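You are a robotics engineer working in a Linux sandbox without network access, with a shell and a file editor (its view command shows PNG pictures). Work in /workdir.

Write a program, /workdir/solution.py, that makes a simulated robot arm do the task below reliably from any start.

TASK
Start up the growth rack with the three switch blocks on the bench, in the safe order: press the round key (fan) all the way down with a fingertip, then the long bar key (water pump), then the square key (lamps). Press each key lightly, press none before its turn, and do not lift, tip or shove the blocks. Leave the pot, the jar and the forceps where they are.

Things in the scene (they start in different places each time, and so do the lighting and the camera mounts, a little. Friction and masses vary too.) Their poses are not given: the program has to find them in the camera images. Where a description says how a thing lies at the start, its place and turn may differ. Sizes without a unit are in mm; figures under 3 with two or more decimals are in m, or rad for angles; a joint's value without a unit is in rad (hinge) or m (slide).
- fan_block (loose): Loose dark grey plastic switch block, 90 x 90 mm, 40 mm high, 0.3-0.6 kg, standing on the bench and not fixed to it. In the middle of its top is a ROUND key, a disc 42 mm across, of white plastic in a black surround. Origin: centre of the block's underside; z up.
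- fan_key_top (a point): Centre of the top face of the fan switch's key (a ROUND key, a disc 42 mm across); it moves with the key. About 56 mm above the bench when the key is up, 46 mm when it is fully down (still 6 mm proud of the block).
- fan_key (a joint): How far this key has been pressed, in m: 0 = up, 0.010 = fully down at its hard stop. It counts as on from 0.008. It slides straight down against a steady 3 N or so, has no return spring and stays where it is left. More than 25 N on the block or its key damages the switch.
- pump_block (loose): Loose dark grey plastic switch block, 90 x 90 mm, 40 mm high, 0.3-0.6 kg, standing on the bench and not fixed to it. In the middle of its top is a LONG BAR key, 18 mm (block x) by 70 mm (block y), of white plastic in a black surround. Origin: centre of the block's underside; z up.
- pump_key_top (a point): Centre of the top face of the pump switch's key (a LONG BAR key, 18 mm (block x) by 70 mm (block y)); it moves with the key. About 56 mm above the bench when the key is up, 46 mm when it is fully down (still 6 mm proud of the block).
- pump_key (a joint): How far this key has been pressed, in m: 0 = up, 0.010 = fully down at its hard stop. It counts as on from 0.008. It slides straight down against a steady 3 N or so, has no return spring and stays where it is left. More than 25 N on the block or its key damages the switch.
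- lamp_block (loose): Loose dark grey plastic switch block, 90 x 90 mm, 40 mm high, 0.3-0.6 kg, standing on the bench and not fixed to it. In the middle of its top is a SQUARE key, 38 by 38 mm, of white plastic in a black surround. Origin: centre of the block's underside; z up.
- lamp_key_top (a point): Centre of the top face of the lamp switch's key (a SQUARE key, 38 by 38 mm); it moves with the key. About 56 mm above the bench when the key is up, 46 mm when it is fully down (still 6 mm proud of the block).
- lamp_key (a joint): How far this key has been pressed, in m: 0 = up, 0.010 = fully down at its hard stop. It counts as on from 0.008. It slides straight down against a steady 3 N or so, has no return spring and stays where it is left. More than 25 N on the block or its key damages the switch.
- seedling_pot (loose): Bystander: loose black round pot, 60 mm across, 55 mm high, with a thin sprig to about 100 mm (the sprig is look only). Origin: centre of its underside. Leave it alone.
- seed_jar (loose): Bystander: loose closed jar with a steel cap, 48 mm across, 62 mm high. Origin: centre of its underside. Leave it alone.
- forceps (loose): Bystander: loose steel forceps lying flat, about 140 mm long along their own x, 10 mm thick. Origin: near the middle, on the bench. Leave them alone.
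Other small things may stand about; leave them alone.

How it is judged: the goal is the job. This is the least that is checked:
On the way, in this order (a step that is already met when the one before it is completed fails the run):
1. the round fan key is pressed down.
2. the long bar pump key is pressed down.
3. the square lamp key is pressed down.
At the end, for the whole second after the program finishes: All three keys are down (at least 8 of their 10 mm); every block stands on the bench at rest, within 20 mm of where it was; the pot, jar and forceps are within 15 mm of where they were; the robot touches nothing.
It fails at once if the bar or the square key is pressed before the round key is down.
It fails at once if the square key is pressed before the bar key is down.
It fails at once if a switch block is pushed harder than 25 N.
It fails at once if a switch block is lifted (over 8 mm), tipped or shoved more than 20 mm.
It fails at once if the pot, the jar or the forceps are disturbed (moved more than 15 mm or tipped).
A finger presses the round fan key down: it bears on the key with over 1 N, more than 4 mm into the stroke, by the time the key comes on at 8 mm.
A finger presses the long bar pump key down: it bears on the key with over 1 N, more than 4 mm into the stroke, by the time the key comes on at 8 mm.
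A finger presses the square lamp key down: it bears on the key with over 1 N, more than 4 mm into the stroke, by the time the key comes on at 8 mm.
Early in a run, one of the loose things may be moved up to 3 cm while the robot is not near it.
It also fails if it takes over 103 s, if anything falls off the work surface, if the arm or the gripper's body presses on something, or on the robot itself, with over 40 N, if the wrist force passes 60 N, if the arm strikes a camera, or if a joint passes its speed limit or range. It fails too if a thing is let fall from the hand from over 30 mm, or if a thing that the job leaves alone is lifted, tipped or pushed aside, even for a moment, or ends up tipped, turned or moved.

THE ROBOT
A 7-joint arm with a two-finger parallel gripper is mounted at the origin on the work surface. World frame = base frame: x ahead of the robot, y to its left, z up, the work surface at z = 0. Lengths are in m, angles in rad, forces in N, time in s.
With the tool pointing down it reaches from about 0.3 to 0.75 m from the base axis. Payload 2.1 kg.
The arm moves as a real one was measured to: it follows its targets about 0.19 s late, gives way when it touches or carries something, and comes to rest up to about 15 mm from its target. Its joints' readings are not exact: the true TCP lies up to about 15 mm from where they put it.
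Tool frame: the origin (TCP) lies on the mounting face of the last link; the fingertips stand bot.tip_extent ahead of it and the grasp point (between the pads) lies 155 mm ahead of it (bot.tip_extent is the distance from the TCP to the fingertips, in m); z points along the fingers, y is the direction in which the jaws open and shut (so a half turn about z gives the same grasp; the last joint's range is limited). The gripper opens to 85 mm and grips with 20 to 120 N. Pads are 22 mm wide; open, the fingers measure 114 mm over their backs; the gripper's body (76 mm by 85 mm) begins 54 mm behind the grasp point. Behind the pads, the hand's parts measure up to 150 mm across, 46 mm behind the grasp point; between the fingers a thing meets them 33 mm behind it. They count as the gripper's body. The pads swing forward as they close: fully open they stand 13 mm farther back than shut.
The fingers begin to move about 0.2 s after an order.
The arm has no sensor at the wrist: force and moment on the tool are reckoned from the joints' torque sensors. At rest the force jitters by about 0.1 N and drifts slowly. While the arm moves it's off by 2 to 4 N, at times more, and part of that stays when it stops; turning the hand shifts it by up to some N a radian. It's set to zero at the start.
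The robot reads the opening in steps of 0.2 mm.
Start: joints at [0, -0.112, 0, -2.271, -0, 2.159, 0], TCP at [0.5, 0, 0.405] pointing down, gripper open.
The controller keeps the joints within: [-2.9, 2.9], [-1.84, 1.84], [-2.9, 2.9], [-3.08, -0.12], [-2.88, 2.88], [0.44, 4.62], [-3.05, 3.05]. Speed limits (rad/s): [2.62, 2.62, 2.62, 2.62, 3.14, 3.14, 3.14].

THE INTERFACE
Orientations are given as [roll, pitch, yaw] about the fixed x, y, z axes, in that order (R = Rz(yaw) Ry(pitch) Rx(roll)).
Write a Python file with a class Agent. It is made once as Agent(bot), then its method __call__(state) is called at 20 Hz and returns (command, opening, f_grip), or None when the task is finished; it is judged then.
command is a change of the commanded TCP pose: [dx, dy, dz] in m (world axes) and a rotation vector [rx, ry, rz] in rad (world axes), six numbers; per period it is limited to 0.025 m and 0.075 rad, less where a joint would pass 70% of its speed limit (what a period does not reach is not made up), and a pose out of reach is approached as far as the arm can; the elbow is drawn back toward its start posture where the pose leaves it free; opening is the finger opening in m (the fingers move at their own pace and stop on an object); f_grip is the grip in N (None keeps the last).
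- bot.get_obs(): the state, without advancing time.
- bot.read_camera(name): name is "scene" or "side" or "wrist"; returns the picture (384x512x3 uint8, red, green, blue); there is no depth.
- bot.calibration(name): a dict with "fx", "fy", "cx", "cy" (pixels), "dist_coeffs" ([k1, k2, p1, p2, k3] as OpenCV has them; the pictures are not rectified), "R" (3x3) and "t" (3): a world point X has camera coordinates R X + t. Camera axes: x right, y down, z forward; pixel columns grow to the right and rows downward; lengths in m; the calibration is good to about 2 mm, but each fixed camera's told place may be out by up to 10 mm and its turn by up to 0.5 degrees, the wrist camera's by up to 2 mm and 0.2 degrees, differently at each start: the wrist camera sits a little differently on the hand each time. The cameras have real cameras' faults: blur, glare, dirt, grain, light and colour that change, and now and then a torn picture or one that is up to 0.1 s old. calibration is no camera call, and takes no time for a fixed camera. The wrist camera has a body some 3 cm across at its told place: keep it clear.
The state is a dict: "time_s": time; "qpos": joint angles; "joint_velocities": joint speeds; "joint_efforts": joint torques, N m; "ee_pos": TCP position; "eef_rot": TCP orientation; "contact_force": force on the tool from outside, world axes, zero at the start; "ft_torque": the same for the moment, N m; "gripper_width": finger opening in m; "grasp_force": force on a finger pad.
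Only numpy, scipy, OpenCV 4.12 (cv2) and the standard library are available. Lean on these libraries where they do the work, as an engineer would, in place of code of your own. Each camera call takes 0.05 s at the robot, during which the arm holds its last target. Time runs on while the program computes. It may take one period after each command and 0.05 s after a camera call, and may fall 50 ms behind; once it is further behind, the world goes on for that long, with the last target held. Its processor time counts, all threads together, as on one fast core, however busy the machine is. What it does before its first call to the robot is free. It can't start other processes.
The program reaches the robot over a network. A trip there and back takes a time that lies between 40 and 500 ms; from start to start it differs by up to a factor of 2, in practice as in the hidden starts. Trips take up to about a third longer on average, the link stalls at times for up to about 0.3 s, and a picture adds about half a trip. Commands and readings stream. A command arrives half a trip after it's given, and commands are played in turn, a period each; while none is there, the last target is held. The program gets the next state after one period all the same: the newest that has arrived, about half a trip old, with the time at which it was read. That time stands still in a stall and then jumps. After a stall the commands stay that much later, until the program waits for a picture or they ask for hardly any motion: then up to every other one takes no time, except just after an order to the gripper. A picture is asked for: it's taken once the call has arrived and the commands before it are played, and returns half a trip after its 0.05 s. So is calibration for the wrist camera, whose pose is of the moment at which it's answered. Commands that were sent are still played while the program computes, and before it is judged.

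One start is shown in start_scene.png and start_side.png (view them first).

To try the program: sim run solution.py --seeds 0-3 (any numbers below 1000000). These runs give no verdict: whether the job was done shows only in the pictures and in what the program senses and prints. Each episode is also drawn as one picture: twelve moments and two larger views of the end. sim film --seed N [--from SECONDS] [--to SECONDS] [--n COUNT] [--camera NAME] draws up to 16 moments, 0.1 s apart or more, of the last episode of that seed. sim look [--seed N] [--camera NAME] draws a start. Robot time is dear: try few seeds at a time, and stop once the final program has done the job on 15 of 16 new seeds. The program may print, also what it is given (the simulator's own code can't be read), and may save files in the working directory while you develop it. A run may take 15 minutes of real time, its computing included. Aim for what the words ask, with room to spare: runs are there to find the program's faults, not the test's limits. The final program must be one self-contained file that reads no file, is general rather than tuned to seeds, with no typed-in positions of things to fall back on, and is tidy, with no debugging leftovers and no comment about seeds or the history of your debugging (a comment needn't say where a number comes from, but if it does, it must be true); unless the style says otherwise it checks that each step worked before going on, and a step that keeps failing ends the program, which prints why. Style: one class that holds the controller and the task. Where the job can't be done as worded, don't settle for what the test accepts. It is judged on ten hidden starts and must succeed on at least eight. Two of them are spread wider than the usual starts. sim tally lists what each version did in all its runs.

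View /workdir/start_scene.png

View /workdir/start_side.png

```bash
cd /workdir; ls -la; sim --help; sim run --help; sim look --help; nproc; python3 -V
```

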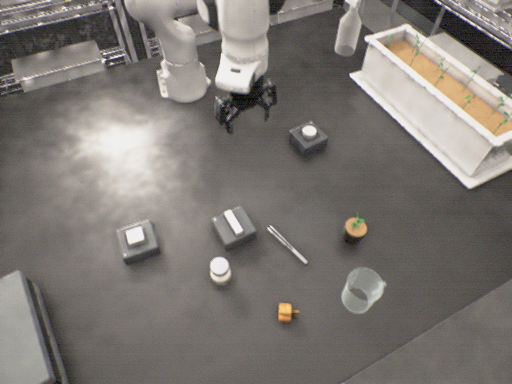

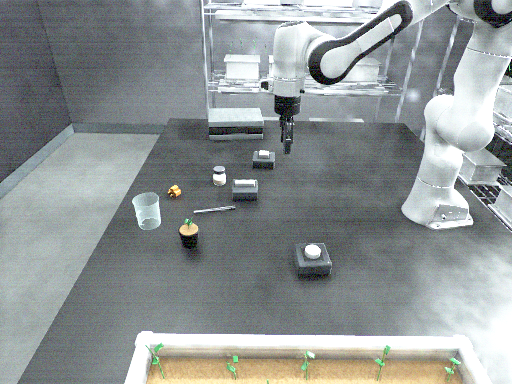

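```text
total 752
drwxr-xr-x  3 agent agent   4096 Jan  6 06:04 .
drwxr-xr-x 23 root  root    4096 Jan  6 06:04 ..
drwxr-xr-x  2 agent agent   4096 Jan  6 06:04 pics
-rw-r--r--  1 agent agent 340053 Jan  1  1970 start_scene.png
-rw-r--r--  1 agent agent 412706 Jan  1  1970 start_side.png
usage: sim [-h] {run,look,film,tally} ...

positional arguments:
  {run,look,film,tally}

options:
  -h, --help            show this help message and exit
usage: sim run [-h] [--seeds SEEDS] [--film] program

positional arguments:
  program

options:
  -h, --help     show this help message and exit
  --seeds SEEDS
  --film
usage: sim look [-h] [--seed SEED] [--camera CAMERA]

options:
  -h, --help       show this help message and exit
  --seed SEED
  --camera CAMERA
4
Python 3.13.15
```

```bash
cd /workdir; for s in 0 1 2 3 4 5; do for c in scene side wrist; do sim look --seed $s --camera $c; done; done; ls pics; sim tally; python3 -c "import cv2,scipy,numpy;print(cv2.__version__,scipy.__version__,numpy.__version__)"
```

```text
picture: /workdir/pics/look_1.png
picture: /workdir/pics/look_2.png
picture: /workdir/pics/look_3.png
picture: /workdir/pics/look_4.png
picture: /workdir/pics/look_5.png
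picture: /workdir/pics/look_6.png
picture: /workdir/pics/look_7.png
picture: /workdir/pics/look_8.png
picture: /workdir/pics/look_9.png
picture: /workdir/pics/look_10.png
picture: /workdir/pics/look_11.png
picture: /workdir/pics/look_12.png
picture: /workdir/pics/look_13.png
picture: /workdir/pics/look_14.png
picture: /workdir/pics/look_15.png
picture: /workdir/pics/look_16.png
picture: /workdir/pics/look_17.png
picture: /workdir/pics/look_18.png
look_1.png
look_10.png
look_11.png
look_12.png
look_13.png
look_14.png
look_15.png
look_16.png
look_17.png
look_18.png
look_2.png
look_3.png
look_4.png
look_5.png
look_6.png
look_7.png
look_8.png
look_9.png
no runs yet
4.12.0 1.16.1 2.3.5
```

```bash
cd /workdir; mkdir -p dev; python3 -c "
import cv2,numpy as np
for k in range(2):
  rows=[np.hstack([cv2.imread(f'pics/look_{k*9+r*3+c+1}.png') for c in range(3)]) for r in range(3)]
  cv2.imwrite(f'dev/m{k}.png',np.vstack(rows))
"
```

View /workdir/dev/m0.png

View /workdir/dev/m1.png

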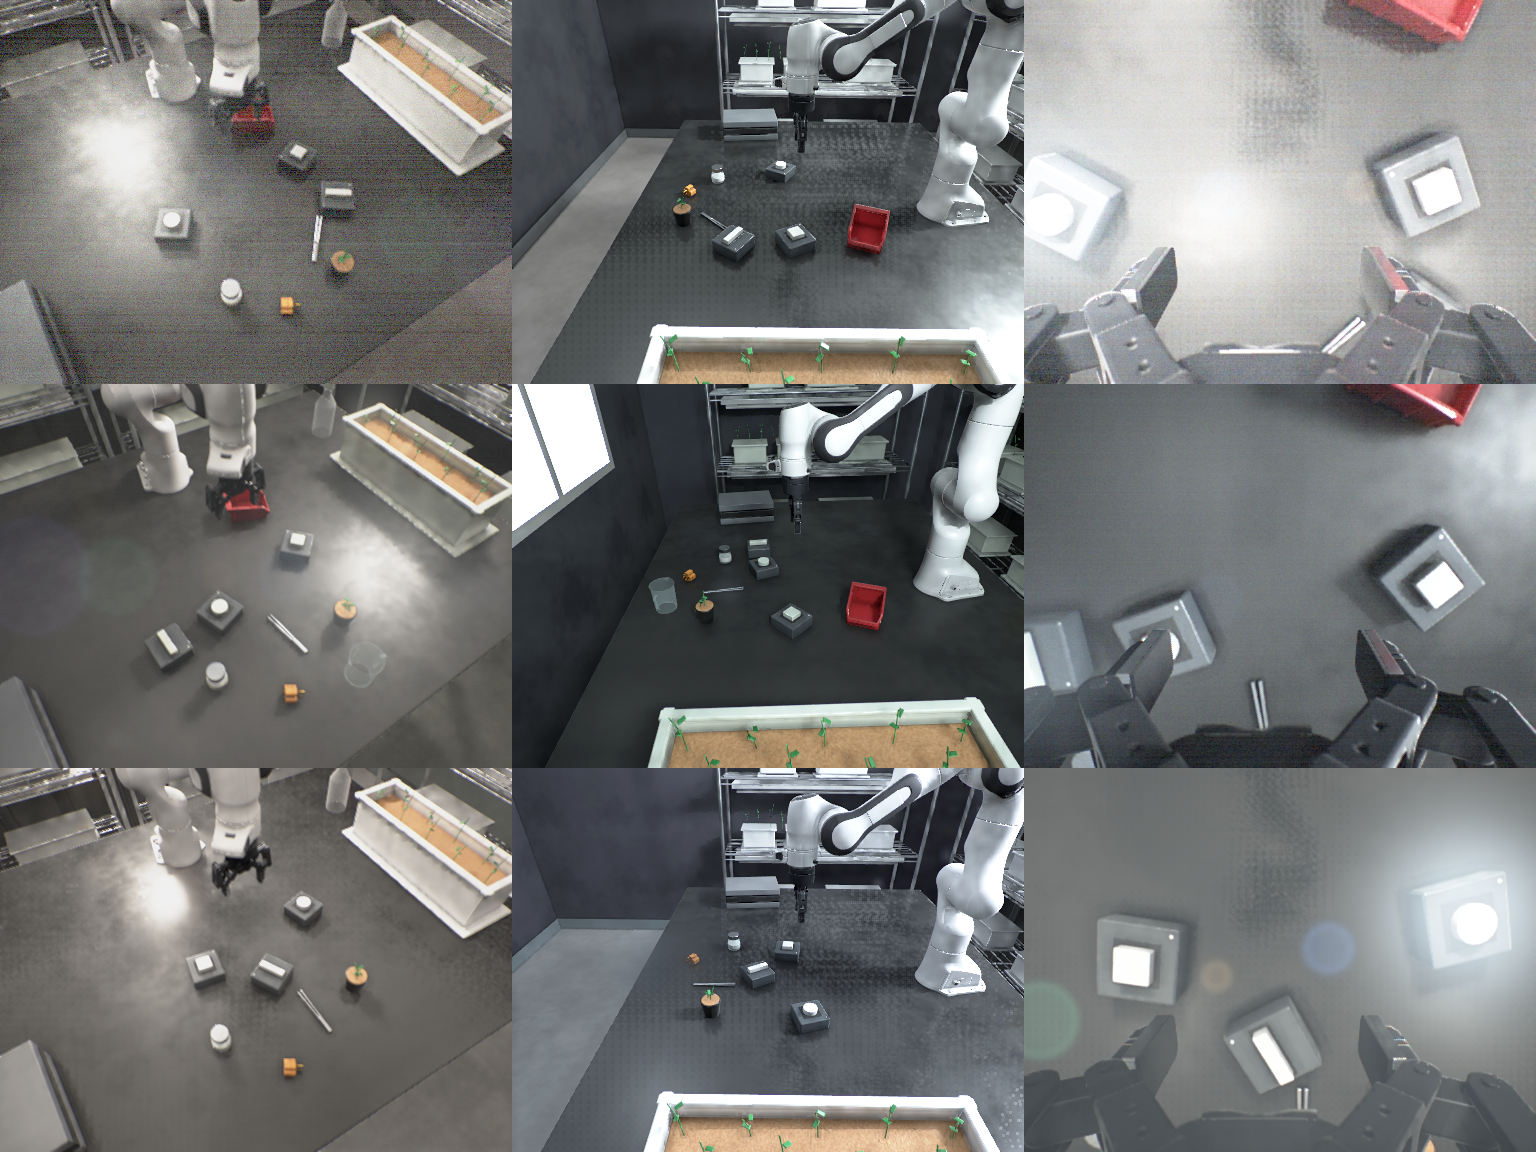

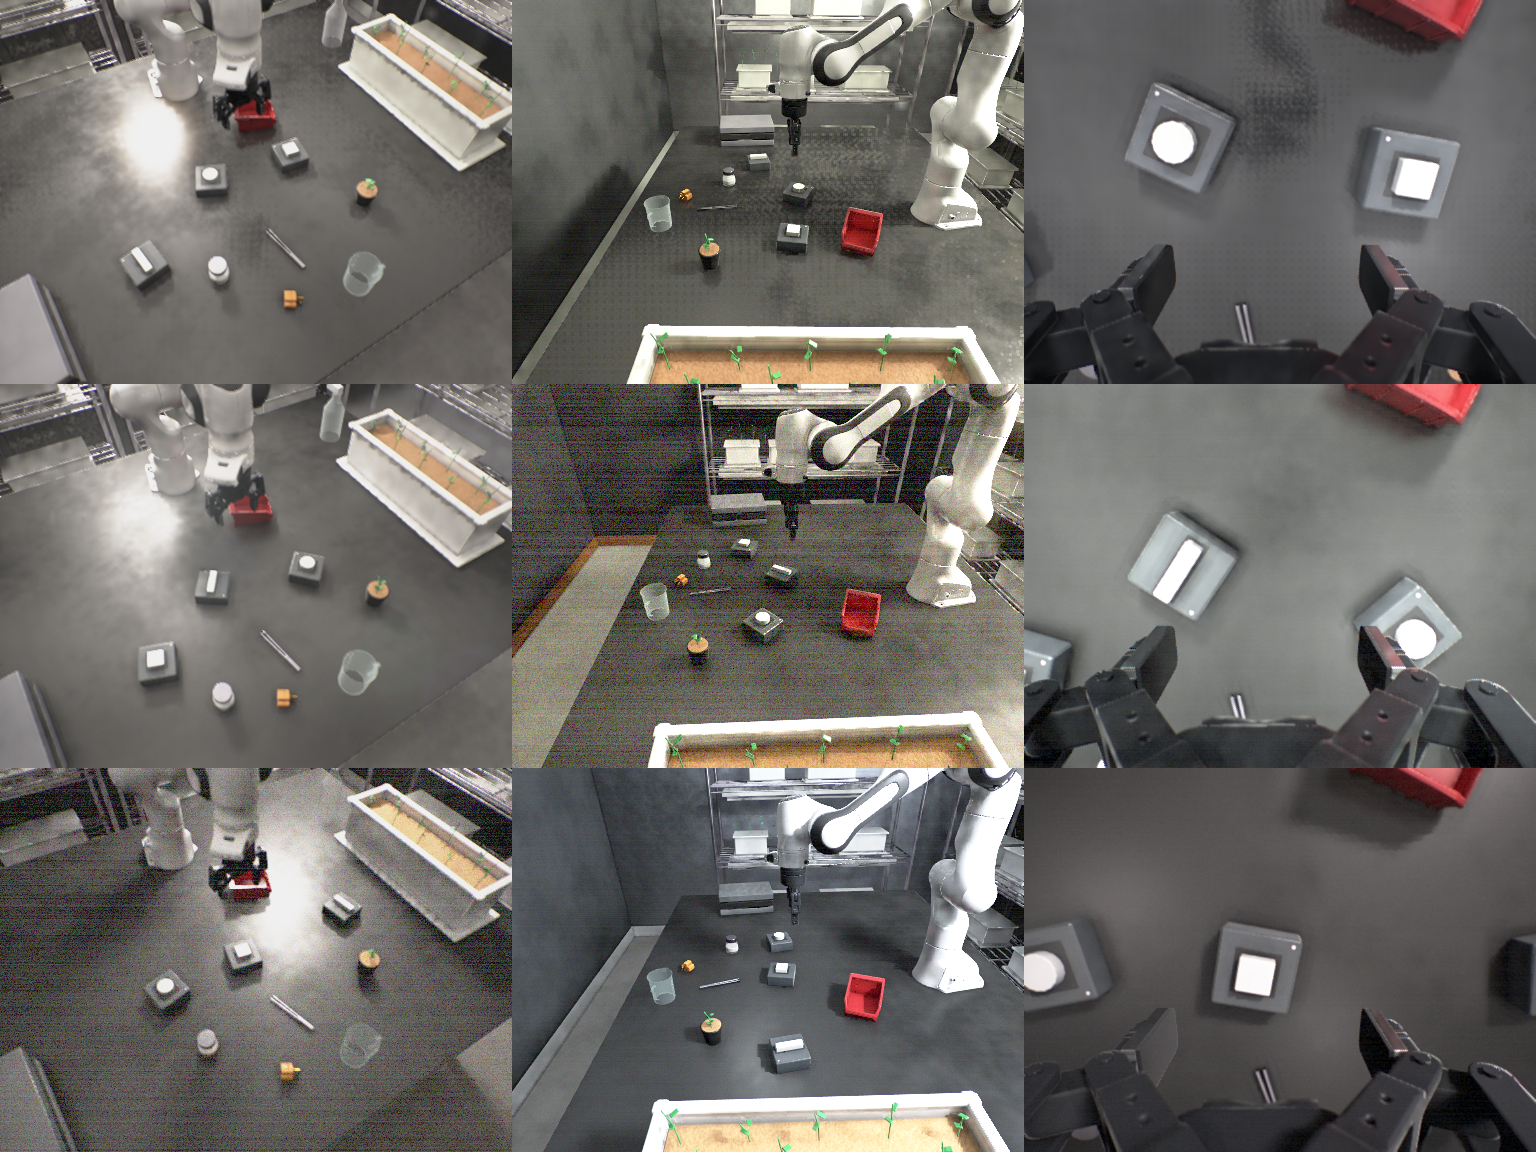

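```bash
cd /workdir; cat > dev/probe.py <<'E'
import numpy as np, cv2, pickle, time
from scipy.spatial.transform import Rotation as Ro
class Agent:
    def __init__(s,bot):
        s.bot=bot; s.g=s.run(); s.log=[]; s.pics=[]
        print('tip',bot.tip_extent, [a for a in dir(bot) if not a.startswith('_')])
    def __call__(s,st):
        s.st=st; s.log.append((st,getattr(s,'cmd',None)))
        return next(s.g,None)
    def pic(s,n):
        t0=s.bot.get_obs()['time_s']
        im=s.bot.read_camera(n); t1=s.bot.get_obs()['time_s'];c=s.bot.calibration(n); o=s.bot.get_obs()
        print(n,t0,t1,o['time_s'])
        s.pics.append((n,im,c,o))
    def move(s,p,v=0.2,w=20):
        p=np.array(p);a=s.cmd.copy();n=int(np.linalg.norm(p-a)/v*1.5/.05)+1
        for i in range(1,n+1):
            u=i/n;q=a+(p-a)*(3*u*u-2*u**3);d=q-s.cmd;s.cmd=q
            yield np.r_[d,0,0,0],0.0,20
        for i in range(w): yield np.zeros(6),0.0,20
        print('at',p,s.st['ee_pos']-p,s.st['eef_rot'],s.st['contact_force'],s.st['time_s'])
    def run(s):
        print(s.st); s.cmd=np.array(s.st['ee_pos'])
        for n in('scene','side','wrist'): s.pic(n); print(s.pics[-1][2])
        for p in ([.5,0,.405],[.5,.15,.40],[.5,.15,.32],[.5,-.2,.32],[.6,-.2,.32]):
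            yield from s.move(p)
            for n in('scene','side','wrist'): s.pic(n)
        pickle.dump((s.log,s.pics),open('/workdir/dev/probe.pkl','wb'))
E
sim run dev/probe.py --seeds 0
```

```text
seed 0: ran (24.35 s)
  peaks (forces smoothed over 0.04 s; joint_speed as a share of its limit): {'wrist_N': 1.08, 'joint_speed': 0.26}
  printed:
    tip 0.1734 ['PlanningError', 'calibration', 'get_obs', 'read_camera', 'tip_extent']
    {'time_s': 0.0, 'qpos': array([-1.32588493e-05, -1.11212744e-01,  2.56309616e-05, -2.26991611e+00,
           -3.04730168e-07,  2.15948556e+00,  2.50336090e-05]), 'joint_velocities': array([-0.00291149, -0.00125148, -0.00197313, -0.00014874,  0.00144333,
            0.00484379,  0.00034027]), 'joint_efforts': array([-5.62906481e-03, -2.66897008e+01, -1.07258518e-01,  2.26912339e+01,
            6.64496303e-01,  2.31555123e+00, -2.04788332e-03]), 'ee_pos': array([5.00287048e-01, 6.30282554e-06, 4.04947025e-01]), 'eef_rot': array([ 3.14158957e+00, -7.82200784e-04, -1.26484135e-05]), 'contact_force': array([0., 0., 0.]), 'ft_torque': array([-0.00228277, -0.00147658, -0.00343365]), 'grasp_force': 0.0, 'gripper_width': 0.085511}
    scene 0.0 0.3833 0.3833
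    {'fx': 368.5973333333333, 'fy': 368.70933333333335, 'cx': 257.532, 'cy': 191.94266666666667, 'dist_coeffs': array([0., 0., 0., 0., 0.]), 'R': array([[ 0.50727085,  0.86177645,  0.00419918],
           [ 0.70586735, -0.41269222, -0.57570515],
           [-0.49439617,  0.2950025 , -0.81764659]]), 't': array([-0.29526399, -0.3630709 ,  1.3503561 ])}
    side 0.3833 0.9917 0.9917
    {'fx': 342.26, 'fy': 342.26, 'cx': 255.772, 'cy': 191.344, 'dist_coeffs': array([0., 0., 0., 0., 0.]), 'R': array([[-0.99979255, -0.00291458,  0.02015851],
           [-0.01857552,  0.53646558, -0.84371774],
           [-0.00835526, -0.84391717, -0.53640843]]), 't': array([0.58395179, 0.06270702, 1.17542807])}
    wrist 0.9917 1.5333 1.9333
    {'fx': 312.512, 'fy': 312.072, 'cx': 253.62800000000001, 'cy': 191.756, 'dist_coeffs': array([-0.05446,  0.06366,  0.00042,  0.00058, -0.02147]), 'R': array([[ 1.00549275e-04,  9.99999766e-01,  6.76442685e-04],
           [ 9.58855496e-01, -2.88450612e-04,  2.83894443e-01],
           [ 2.83894572e-01,  6.20065405e-04, -9.58855301e-01]]), 't': array([-0.00653083, -0.5168648 ,  0.23689232])}
    at [0.5   0.    0.405] [ 2.93113663e-04  1.77678743e-06 -4.61993156e-05] [ 3.14158774e+00 -8.35576817e-04  7.94669732e-06] [ 0.41500254 -0.14504603 -0.3338994 ] 2.9417
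    scene 2.9417 3.5 3.5
    side 3.5 4.1583 4.1583
    wrist 4.1583 4.825 5.175
    at [0.5  0.15 0.4 ] [-0.00227914 -0.00326136 -0.00043499] [3.13468377e+00 1.57868933e-03 1.26548170e-02] [-0.89533342  0.37948557 -0.84191164] 7.3083
    scene 7.3083 7.95 7.95
    side 7.95 8.5083 8.5083
    wrist 8.5083 9.0833 9.4333
    at [0.5  0.15 0.32] [ 0.00240068 -0.00153034 -0.00234254] [-3.13939275  0.01474201  0.01057419] [-0.64216743  0.31107217  1.43688326] 11.0583
    scene 11.0583 11.6833 11.6833
    side 11.6833 12.2 12.2
    wrist 12.2 12.85 13.1917
    at [ 0.5  -0.2   0.32] [-2.03338359e-03  2.70223801e-03 -3.02490483e-05] [ 3.12461962 -0.00366571 -0.00370011] [-1.10956383  0.98322495 -1.41158755] 16.8333
    scene 16.8333 17.4833 17.4833
    side 17.4833 18.0583 18.0583
    wrist 18.0583 18.6417 18.9917
    at [ 0.6  -0.2   0.32] [-0.00183542  0.00084565 -0.00125567] [ 3.1206862  -0.01546058  0.01796587] [-0.10906066  0.91586642 -0.68742061] 20.7167
    scene 20.7167 21.3417 21.3417
    side 21.3417 21.9417 21.9417
    wrist 21.9417 22.5 22.8833
seed 0 drawn, picture: /workdir/pics/film_1_0.png
1 run
```

```bash
cd /workdir; python3 -c "
import pickle,cv2,numpy as np
from scipy.spatial.transform import Rotation as Ro
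np.set_printoptions(precision=4,suppress=True)
log,pics=pickle.load(open('dev/probe.pkl','rb'))
W=[p for p in pics if p[0]=='wrist']
for n,im,c,o in W:
  Rt=Ro.from_euler('xyz',o['eef_rot']).as_matrix()
  C=-c['R'].T@c['t']; print(Rt.T@(C-o['ee_pos']), Ro.from_matrix(Rt.T@c['R'].T).as_euler('xyz'))
cv2.imwrite('dev/m0.png',np.vstack([np.hstack([w[1] for w in W[:3]]),np.hstack([w[1] for w in W[3:6]])])[...,::-1])
for st,c in log[20:150:3]: print(round(st['time_s'],2),c,st['ee_pos'],st['contact_force'],st['gripper_width'])
"; for s in $(seq 6 29); do sim look --seed $s --camera scene; done >/dev/null; python3 -c "
import cv2,numpy as np
for k in range(2):
  rows=[np.hstack([cv2.imread(f'pics/look_{19+k*12+r*4+c}.png') for c in range(4)]) for r in range(3)]
  cv2.imwrite(f'dev/s{k}.png',np.vstack(rows))
"
```

View /workdir/dev/m0.png

View /workdir/dev/s0.png

View /workdir/dev/s1.png

```text
[-0.072  -0.0062  0.031 ] [-0.287   0.0006 -1.5707]
[-0.072  -0.0062  0.031 ] [-0.2871  0.0007 -1.5707]
[-0.072  -0.0062  0.031 ] [-0.287   0.0007 -1.5707]
[-0.072  -0.0062  0.031 ] [-0.287   0.0007 -1.5707]
[-0.072  -0.0062  0.031 ] [-0.287   0.0007 -1.5707]
[-0.072  -0.0062  0.031 ] [-0.287   0.0007 -1.5707]
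2.93 [0.5   0.    0.405] [0.5003 0.     0.4049] [ 0.3895 -0.1506 -0.3688] 0.028193
5.23 [0.5    0.0032 0.4049] [ 0.5003 -0.      0.4049] [ 0.2175 -0.239  -0.3008] 0.0
5.43 [0.5    0.0182 0.4044] [ 0.5003 -0.      0.4049] [ 0.2245 -0.1969 -0.4074] 0.0
5.57 [0.5    0.0418 0.4036] [ 0.5003 -0.      0.4049] [ 0.2171 -0.2463 -0.3859] 0.0
5.73 [0.5    0.0701 0.4027] [0.5003 0.     0.405 ] [ 0.2526 -0.5389 -0.1031] 0.0
5.88 [0.5    0.0991 0.4017] [0.5003 0.0036 0.4049] [ 0.346  -1.436  -0.8795] 0.0
6.03 [0.5    0.1247 0.4008] [0.4999 0.0197 0.4048] [-0.1777 -1.4332 -0.7492] 0.0
6.15 [0.5    0.143  0.4002] [0.4989 0.0386 0.4041] [ 0.3424 -0.1962  0.149 ] 0.0
6.33 [0.5  0.15 0.4 ] [0.4968 0.0699 0.4028] [ 0.1817 -1.1734 -0.907 ] 0.0
6.48 [0.5  0.15 0.4 ] [0.4957 0.0979 0.4022] [-0.5371 -1.3209  0.0554] 0.0
6.63 [0.5  0.15 0.4 ] [0.4952 0.1235 0.4015] [-0.6887 -0.3166 -0.5138] 0.0
6.73 [0.5  0.15 0.4 ] [0.4953 0.1364 0.4009] [-0.6056 -0.969  -1.1384] 0.0
6.93 [0.5  0.15 0.4 ] [0.4964 0.1478 0.3998] [-0.9632 -0.0284  0.1689] 0.0
7.08 [0.5  0.15 0.4 ] [0.4973 0.1478 0.3994] [-1.7427 -0.4272 -0.4327] 0.0
7.21 [0.5  0.15 0.4 ] [0.4976 0.1471 0.3995] [-1.3921  0.7297 -0.4383] 0.0
9.45 [0.5    0.15   0.3987] [0.4977 0.147  0.3997] [ 0.0524  0.5704 -0.8301] 0.0
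9.6 [0.5    0.15   0.3819] [0.4977 0.147  0.3996] [ 0.0795  0.5254 -0.7929] 0.0
9.77 [0.5    0.15   0.3554] [0.4976 0.147  0.3996] [ 0.014   0.4664 -0.7778] 0.0
9.93 [0.5    0.15   0.3308] [0.4977 0.1469 0.3995] [0.1237 0.1985 0.0822] 0.0
10.07 [0.5  0.15 0.32] [0.4989 0.1473 0.3955] [-0.8081  0.9103  1.2291] 0.0
10.22 [0.5  0.15 0.32] [0.5008 0.1479 0.3803] [-0.5509 -0.7349  1.1689] 0.0
10.38 [0.5  0.15 0.32] [0.5015 0.1481 0.3522] [-0.4469  1.5175  0.4489] 0.0
10.52 [0.5  0.15 0.32] [0.5015 0.148  0.329 ] [-1.0121  0.3952 -0.6222] 0.0
10.61 [0.5  0.15 0.32] [0.5019 0.1481 0.3206] [0.223  0.1637 0.5225] 0.0
10.77 [0.5  0.15 0.32] [0.5024 0.1482 0.3176] [-0.6301  0.2762  1.9528] 0.0
10.95 [0.5  0.15 0.32] [0.5024 0.1484 0.3177] [-0.761   0.4465  1.4686] 0.0
13.24 [0.5    0.1496 0.32  ] [0.5024 0.1485 0.3176] [-0.8667  0.4591  0.7265] 0.0
13.35 [0.5    0.1443 0.32  ] [0.5024 0.1485 0.3176] [-0.9148  0.4302  0.7555] 0.0
13.53 [0.5    0.1333 0.32  ] [0.5024 0.1485 0.3176] [-0.9649  0.501   0.7185] 0.0
13.69 [0.5    0.1173 0.32  ] [0.5024 0.1484 0.3176] [-0.8876  0.5352  0.7858] 0.0
13.84 [0.5    0.0972 0.32  ] [0.5027 0.1474 0.3176] [-1.1194  1.1528  0.5858] 0.0
13.98 [0.5    0.0736 0.32  ] [0.504  0.1429 0.3176] [-1.6511  2.718   0.2931] 0.0
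14.14 [0.5    0.0473 0.32  ] [0.5063 0.1328 0.3172] [-0.7445  3.1152 -0.7938] 0.0
14.28 [0.5    0.0191 0.32  ] [0.5077 0.119  0.3165] [-0.8031  1.9956 -1.136 ] 0.0
14.43 [ 0.5    -0.0102  0.32  ] [0.5087 0.0963 0.316 ] [-0.3449  1.5834 -1.1483] 0.0
14.57 [ 0.5    -0.0398  0.32  ] [0.509  0.0739 0.3162] [-0.8295  1.4981 -0.7751] 0.0
14.74 [ 0.5    -0.0691  0.32  ] [0.5088 0.0418 0.3166] [ 0.0513  1.5446 -0.561 ] 0.0
14.85 [ 0.5    -0.0973  0.32  ] [0.5086 0.0209 0.3168] [-0.2219  1.8824 -1.337 ] 0.0
15.04 [ 0.5    -0.1236  0.32  ] [ 0.5079 -0.0172  0.3171] [-1.2256  1.3599 -0.0672] 0.0
15.18 [ 0.5    -0.1472  0.32  ] [ 0.5062 -0.0455  0.3173] [ 0.3803  2.3096 -0.0323] 0.0
15.34 [ 0.5    -0.1673  0.32  ] [ 0.5028 -0.0761  0.3175] [-0.2895  1.5934 -1.9815] 0.0
15.48 [ 0.5    -0.1833  0.32  ] [ 0.4991 -0.1017  0.3186] [-1.4769  1.6511 -0.1202] 0.0
15.61 [ 0.5    -0.1943  0.32  ] [ 0.4968 -0.1226  0.3208] [0.3057 2.7585 0.4304] 0.0
15.8 [ 0.5    -0.1996  0.32  ] [ 0.4954 -0.1512  0.3224] [-0.8418  1.8519 -1.1195] 0.0
```

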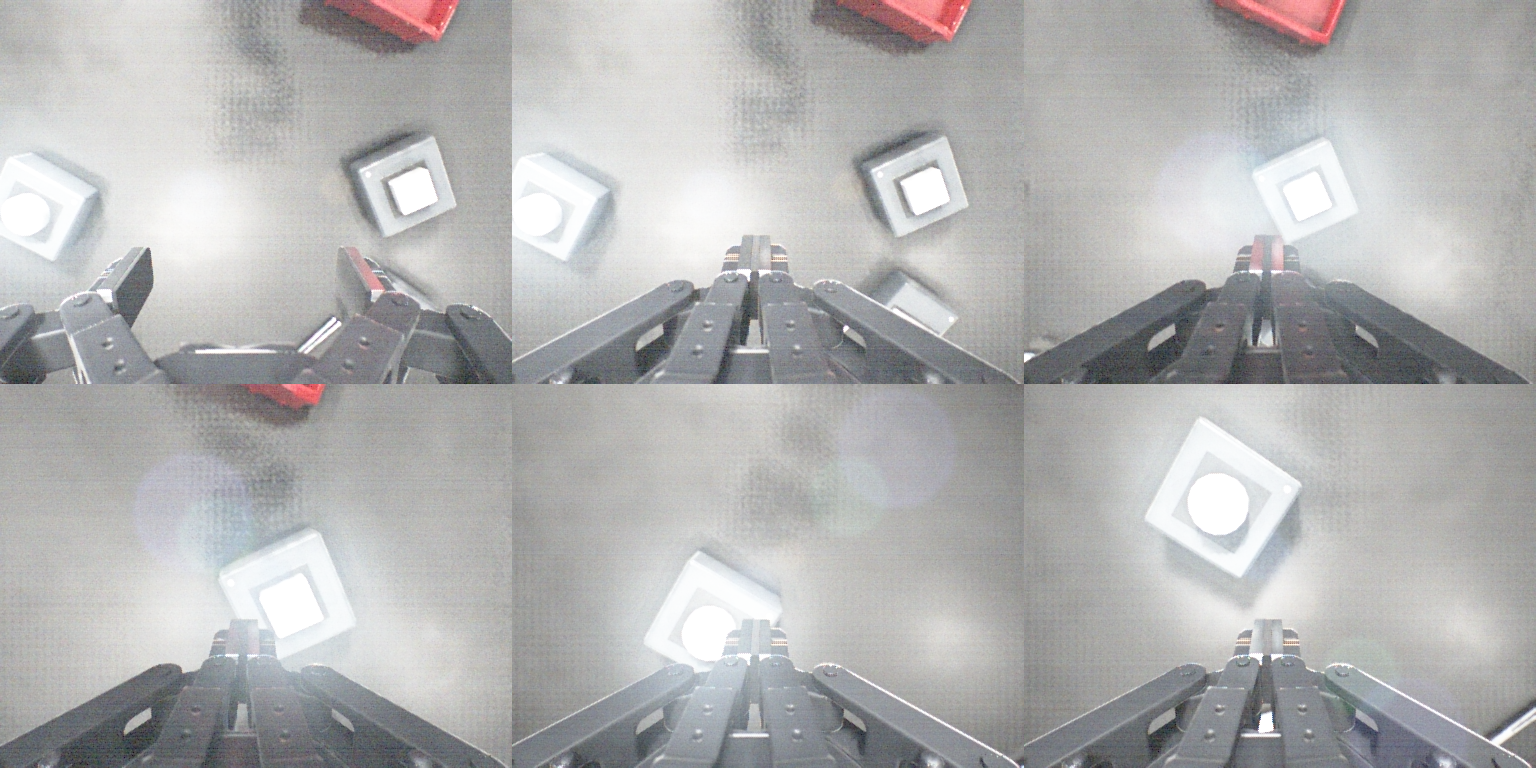

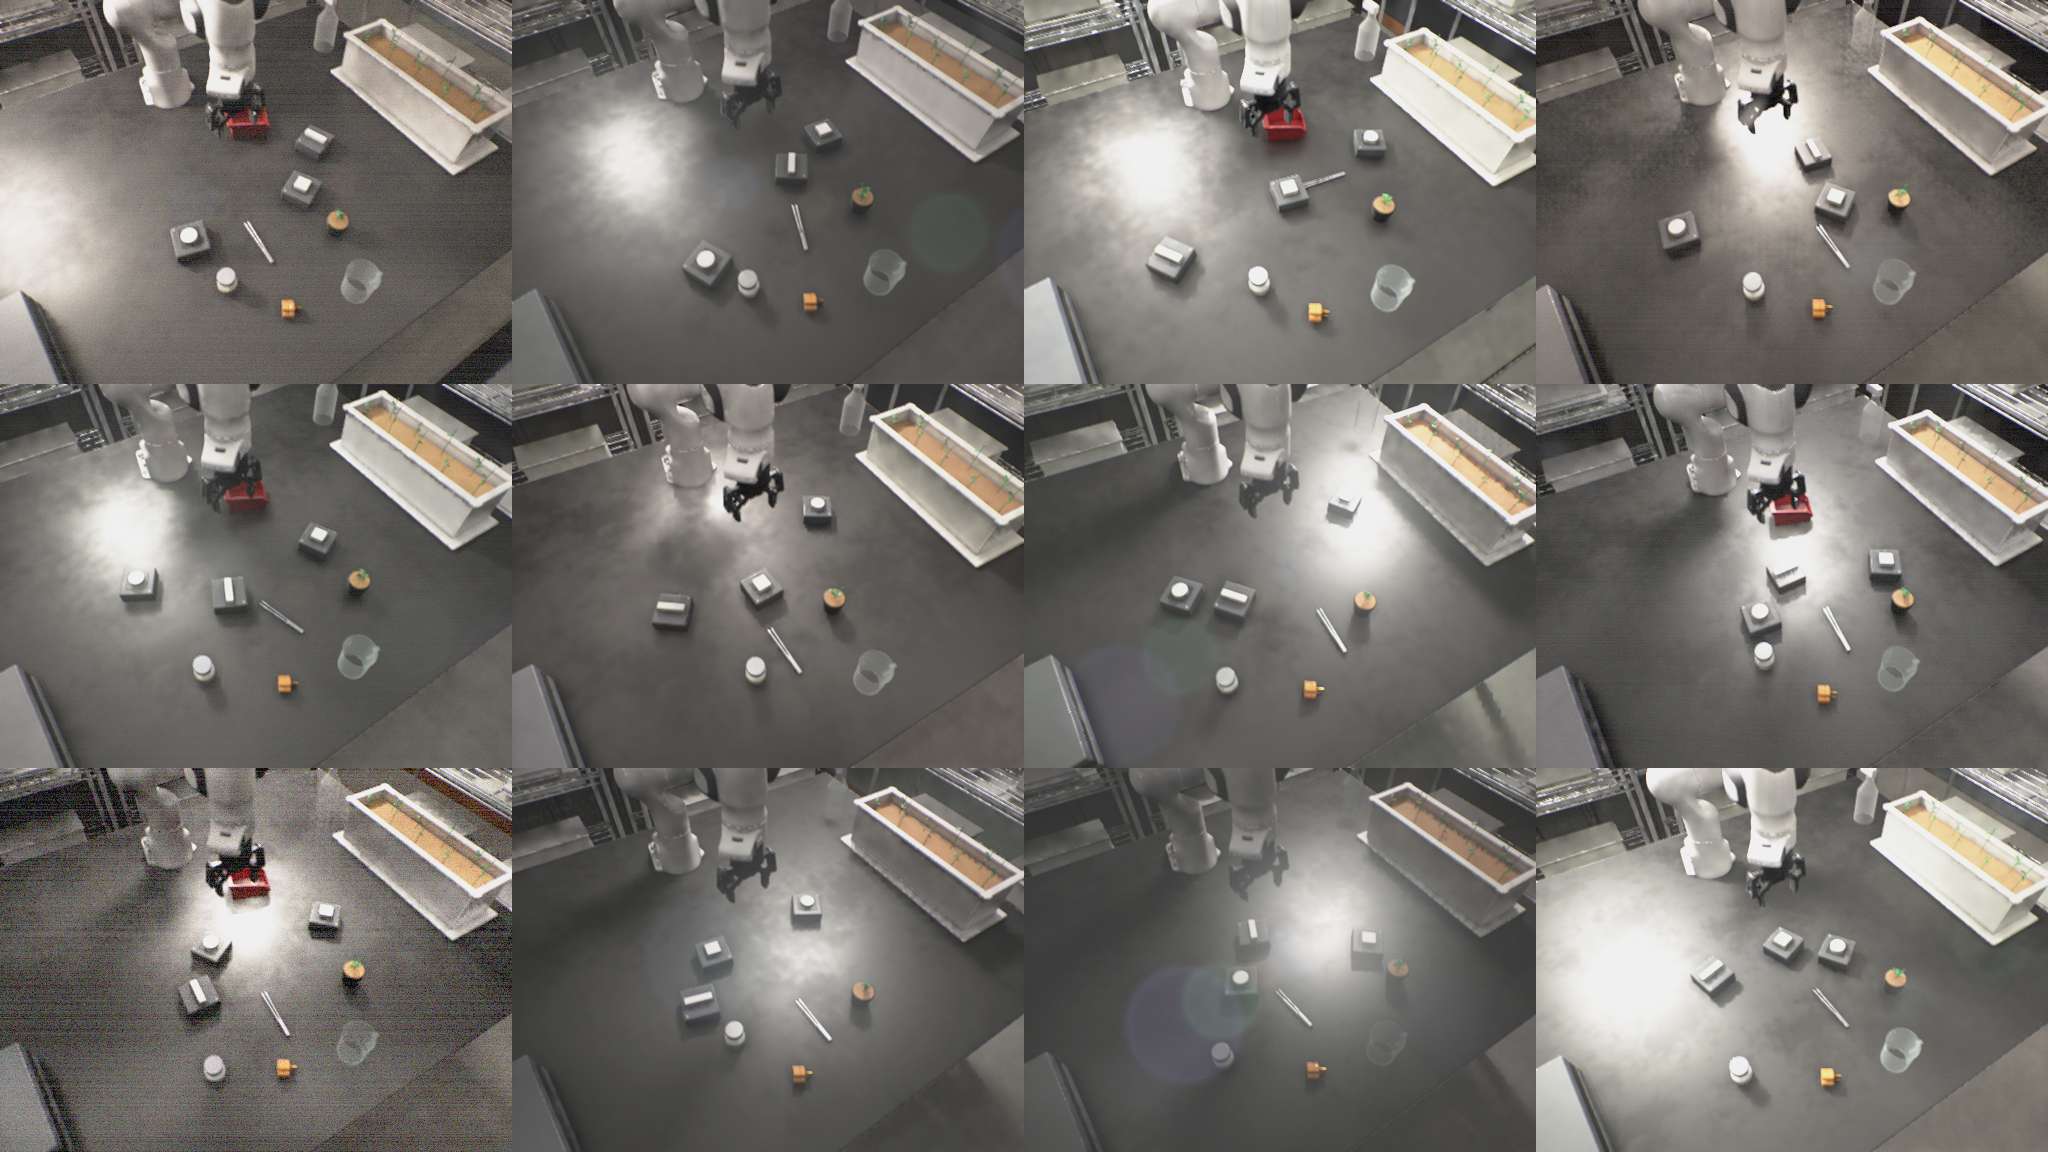

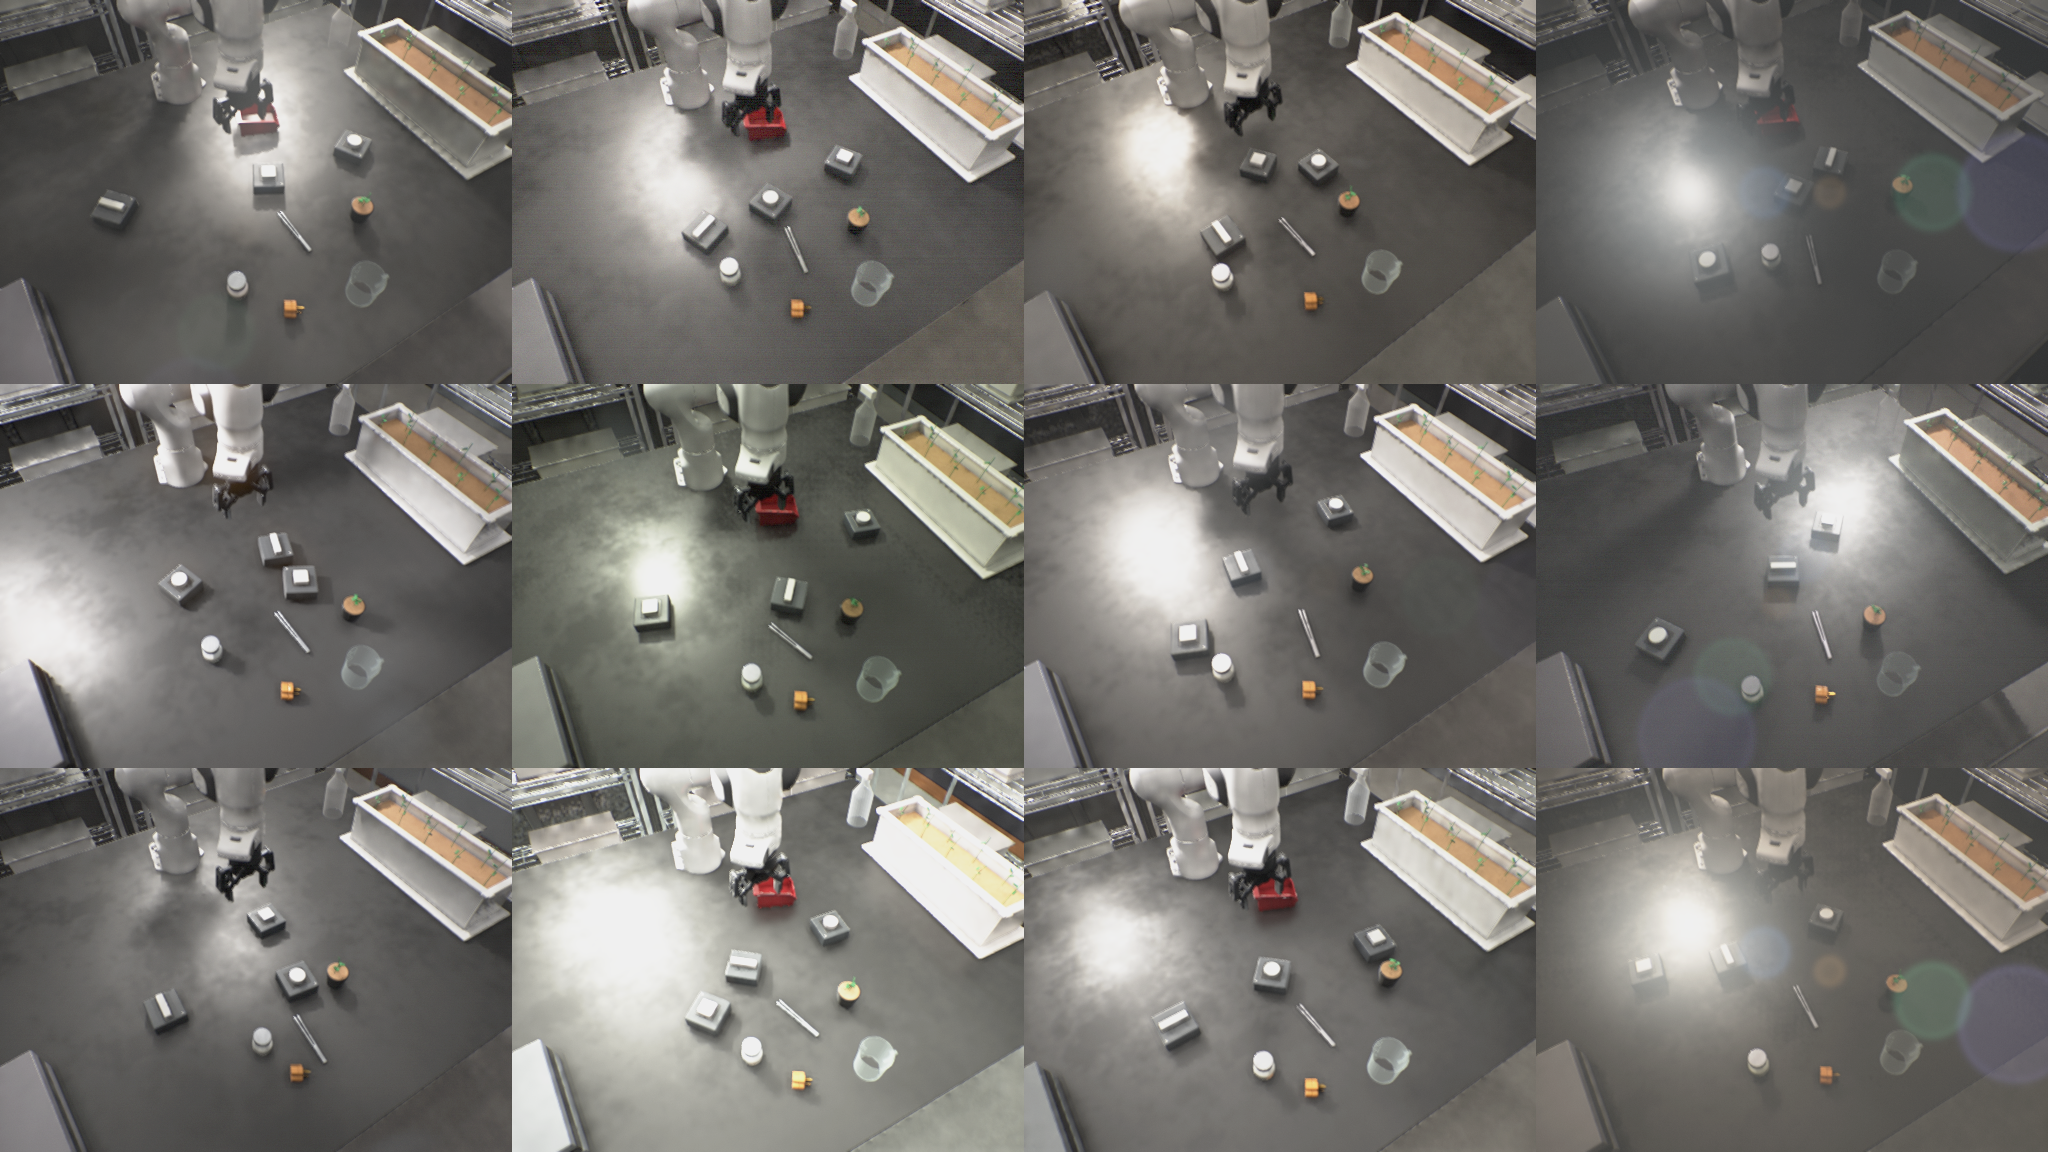

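```bash
cd /workdir; for s in $(seq 6 29); do sim look --seed $s --camera side; done >/dev/null;for s in $(seq 6 29); do sim look --seed $s --camera wrist; done |tail -1; python3 -c "
import cv2,numpy as np,pickle
rows=[np.hstack([cv2.imread(f'pics/look_{67+r*6+c}.png') for c in range(6)]) for r in range(4)]
cv2.imwrite(f'dev/s0.png',cv2.resize(np.vstack(rows),None,fx=.66,fy=.66,interpolation=cv2.INTER_AREA))
log,pics=pickle.load(open('dev/probe.pkl','rb'))
def crop(im,x,y,h=70): return cv2.resize(cv2.getRectSubPix(im,(2*h,2*h),(x,y)),(560,560),interpolation=cv2.INTER_CUBIC)
L=lambda i:cv2.imread(f'pics/look_{i}.png')
cv2.imwrite('dev/m0.png',np.vstack([np.hstack([crop(pics[-1][1][...,::-1].copy(),198,115,90),crop(L(12),155,138),crop(L(12),385,172)]),np.hstack([crop(L(15),158,182),crop(L(18),232,200),crop(L(9),250,278)])]))
"
```

View /workdir/dev/m0.png

View /workdir/dev/s0.png

```text
picture: /workdir/pics/look_90.png
```

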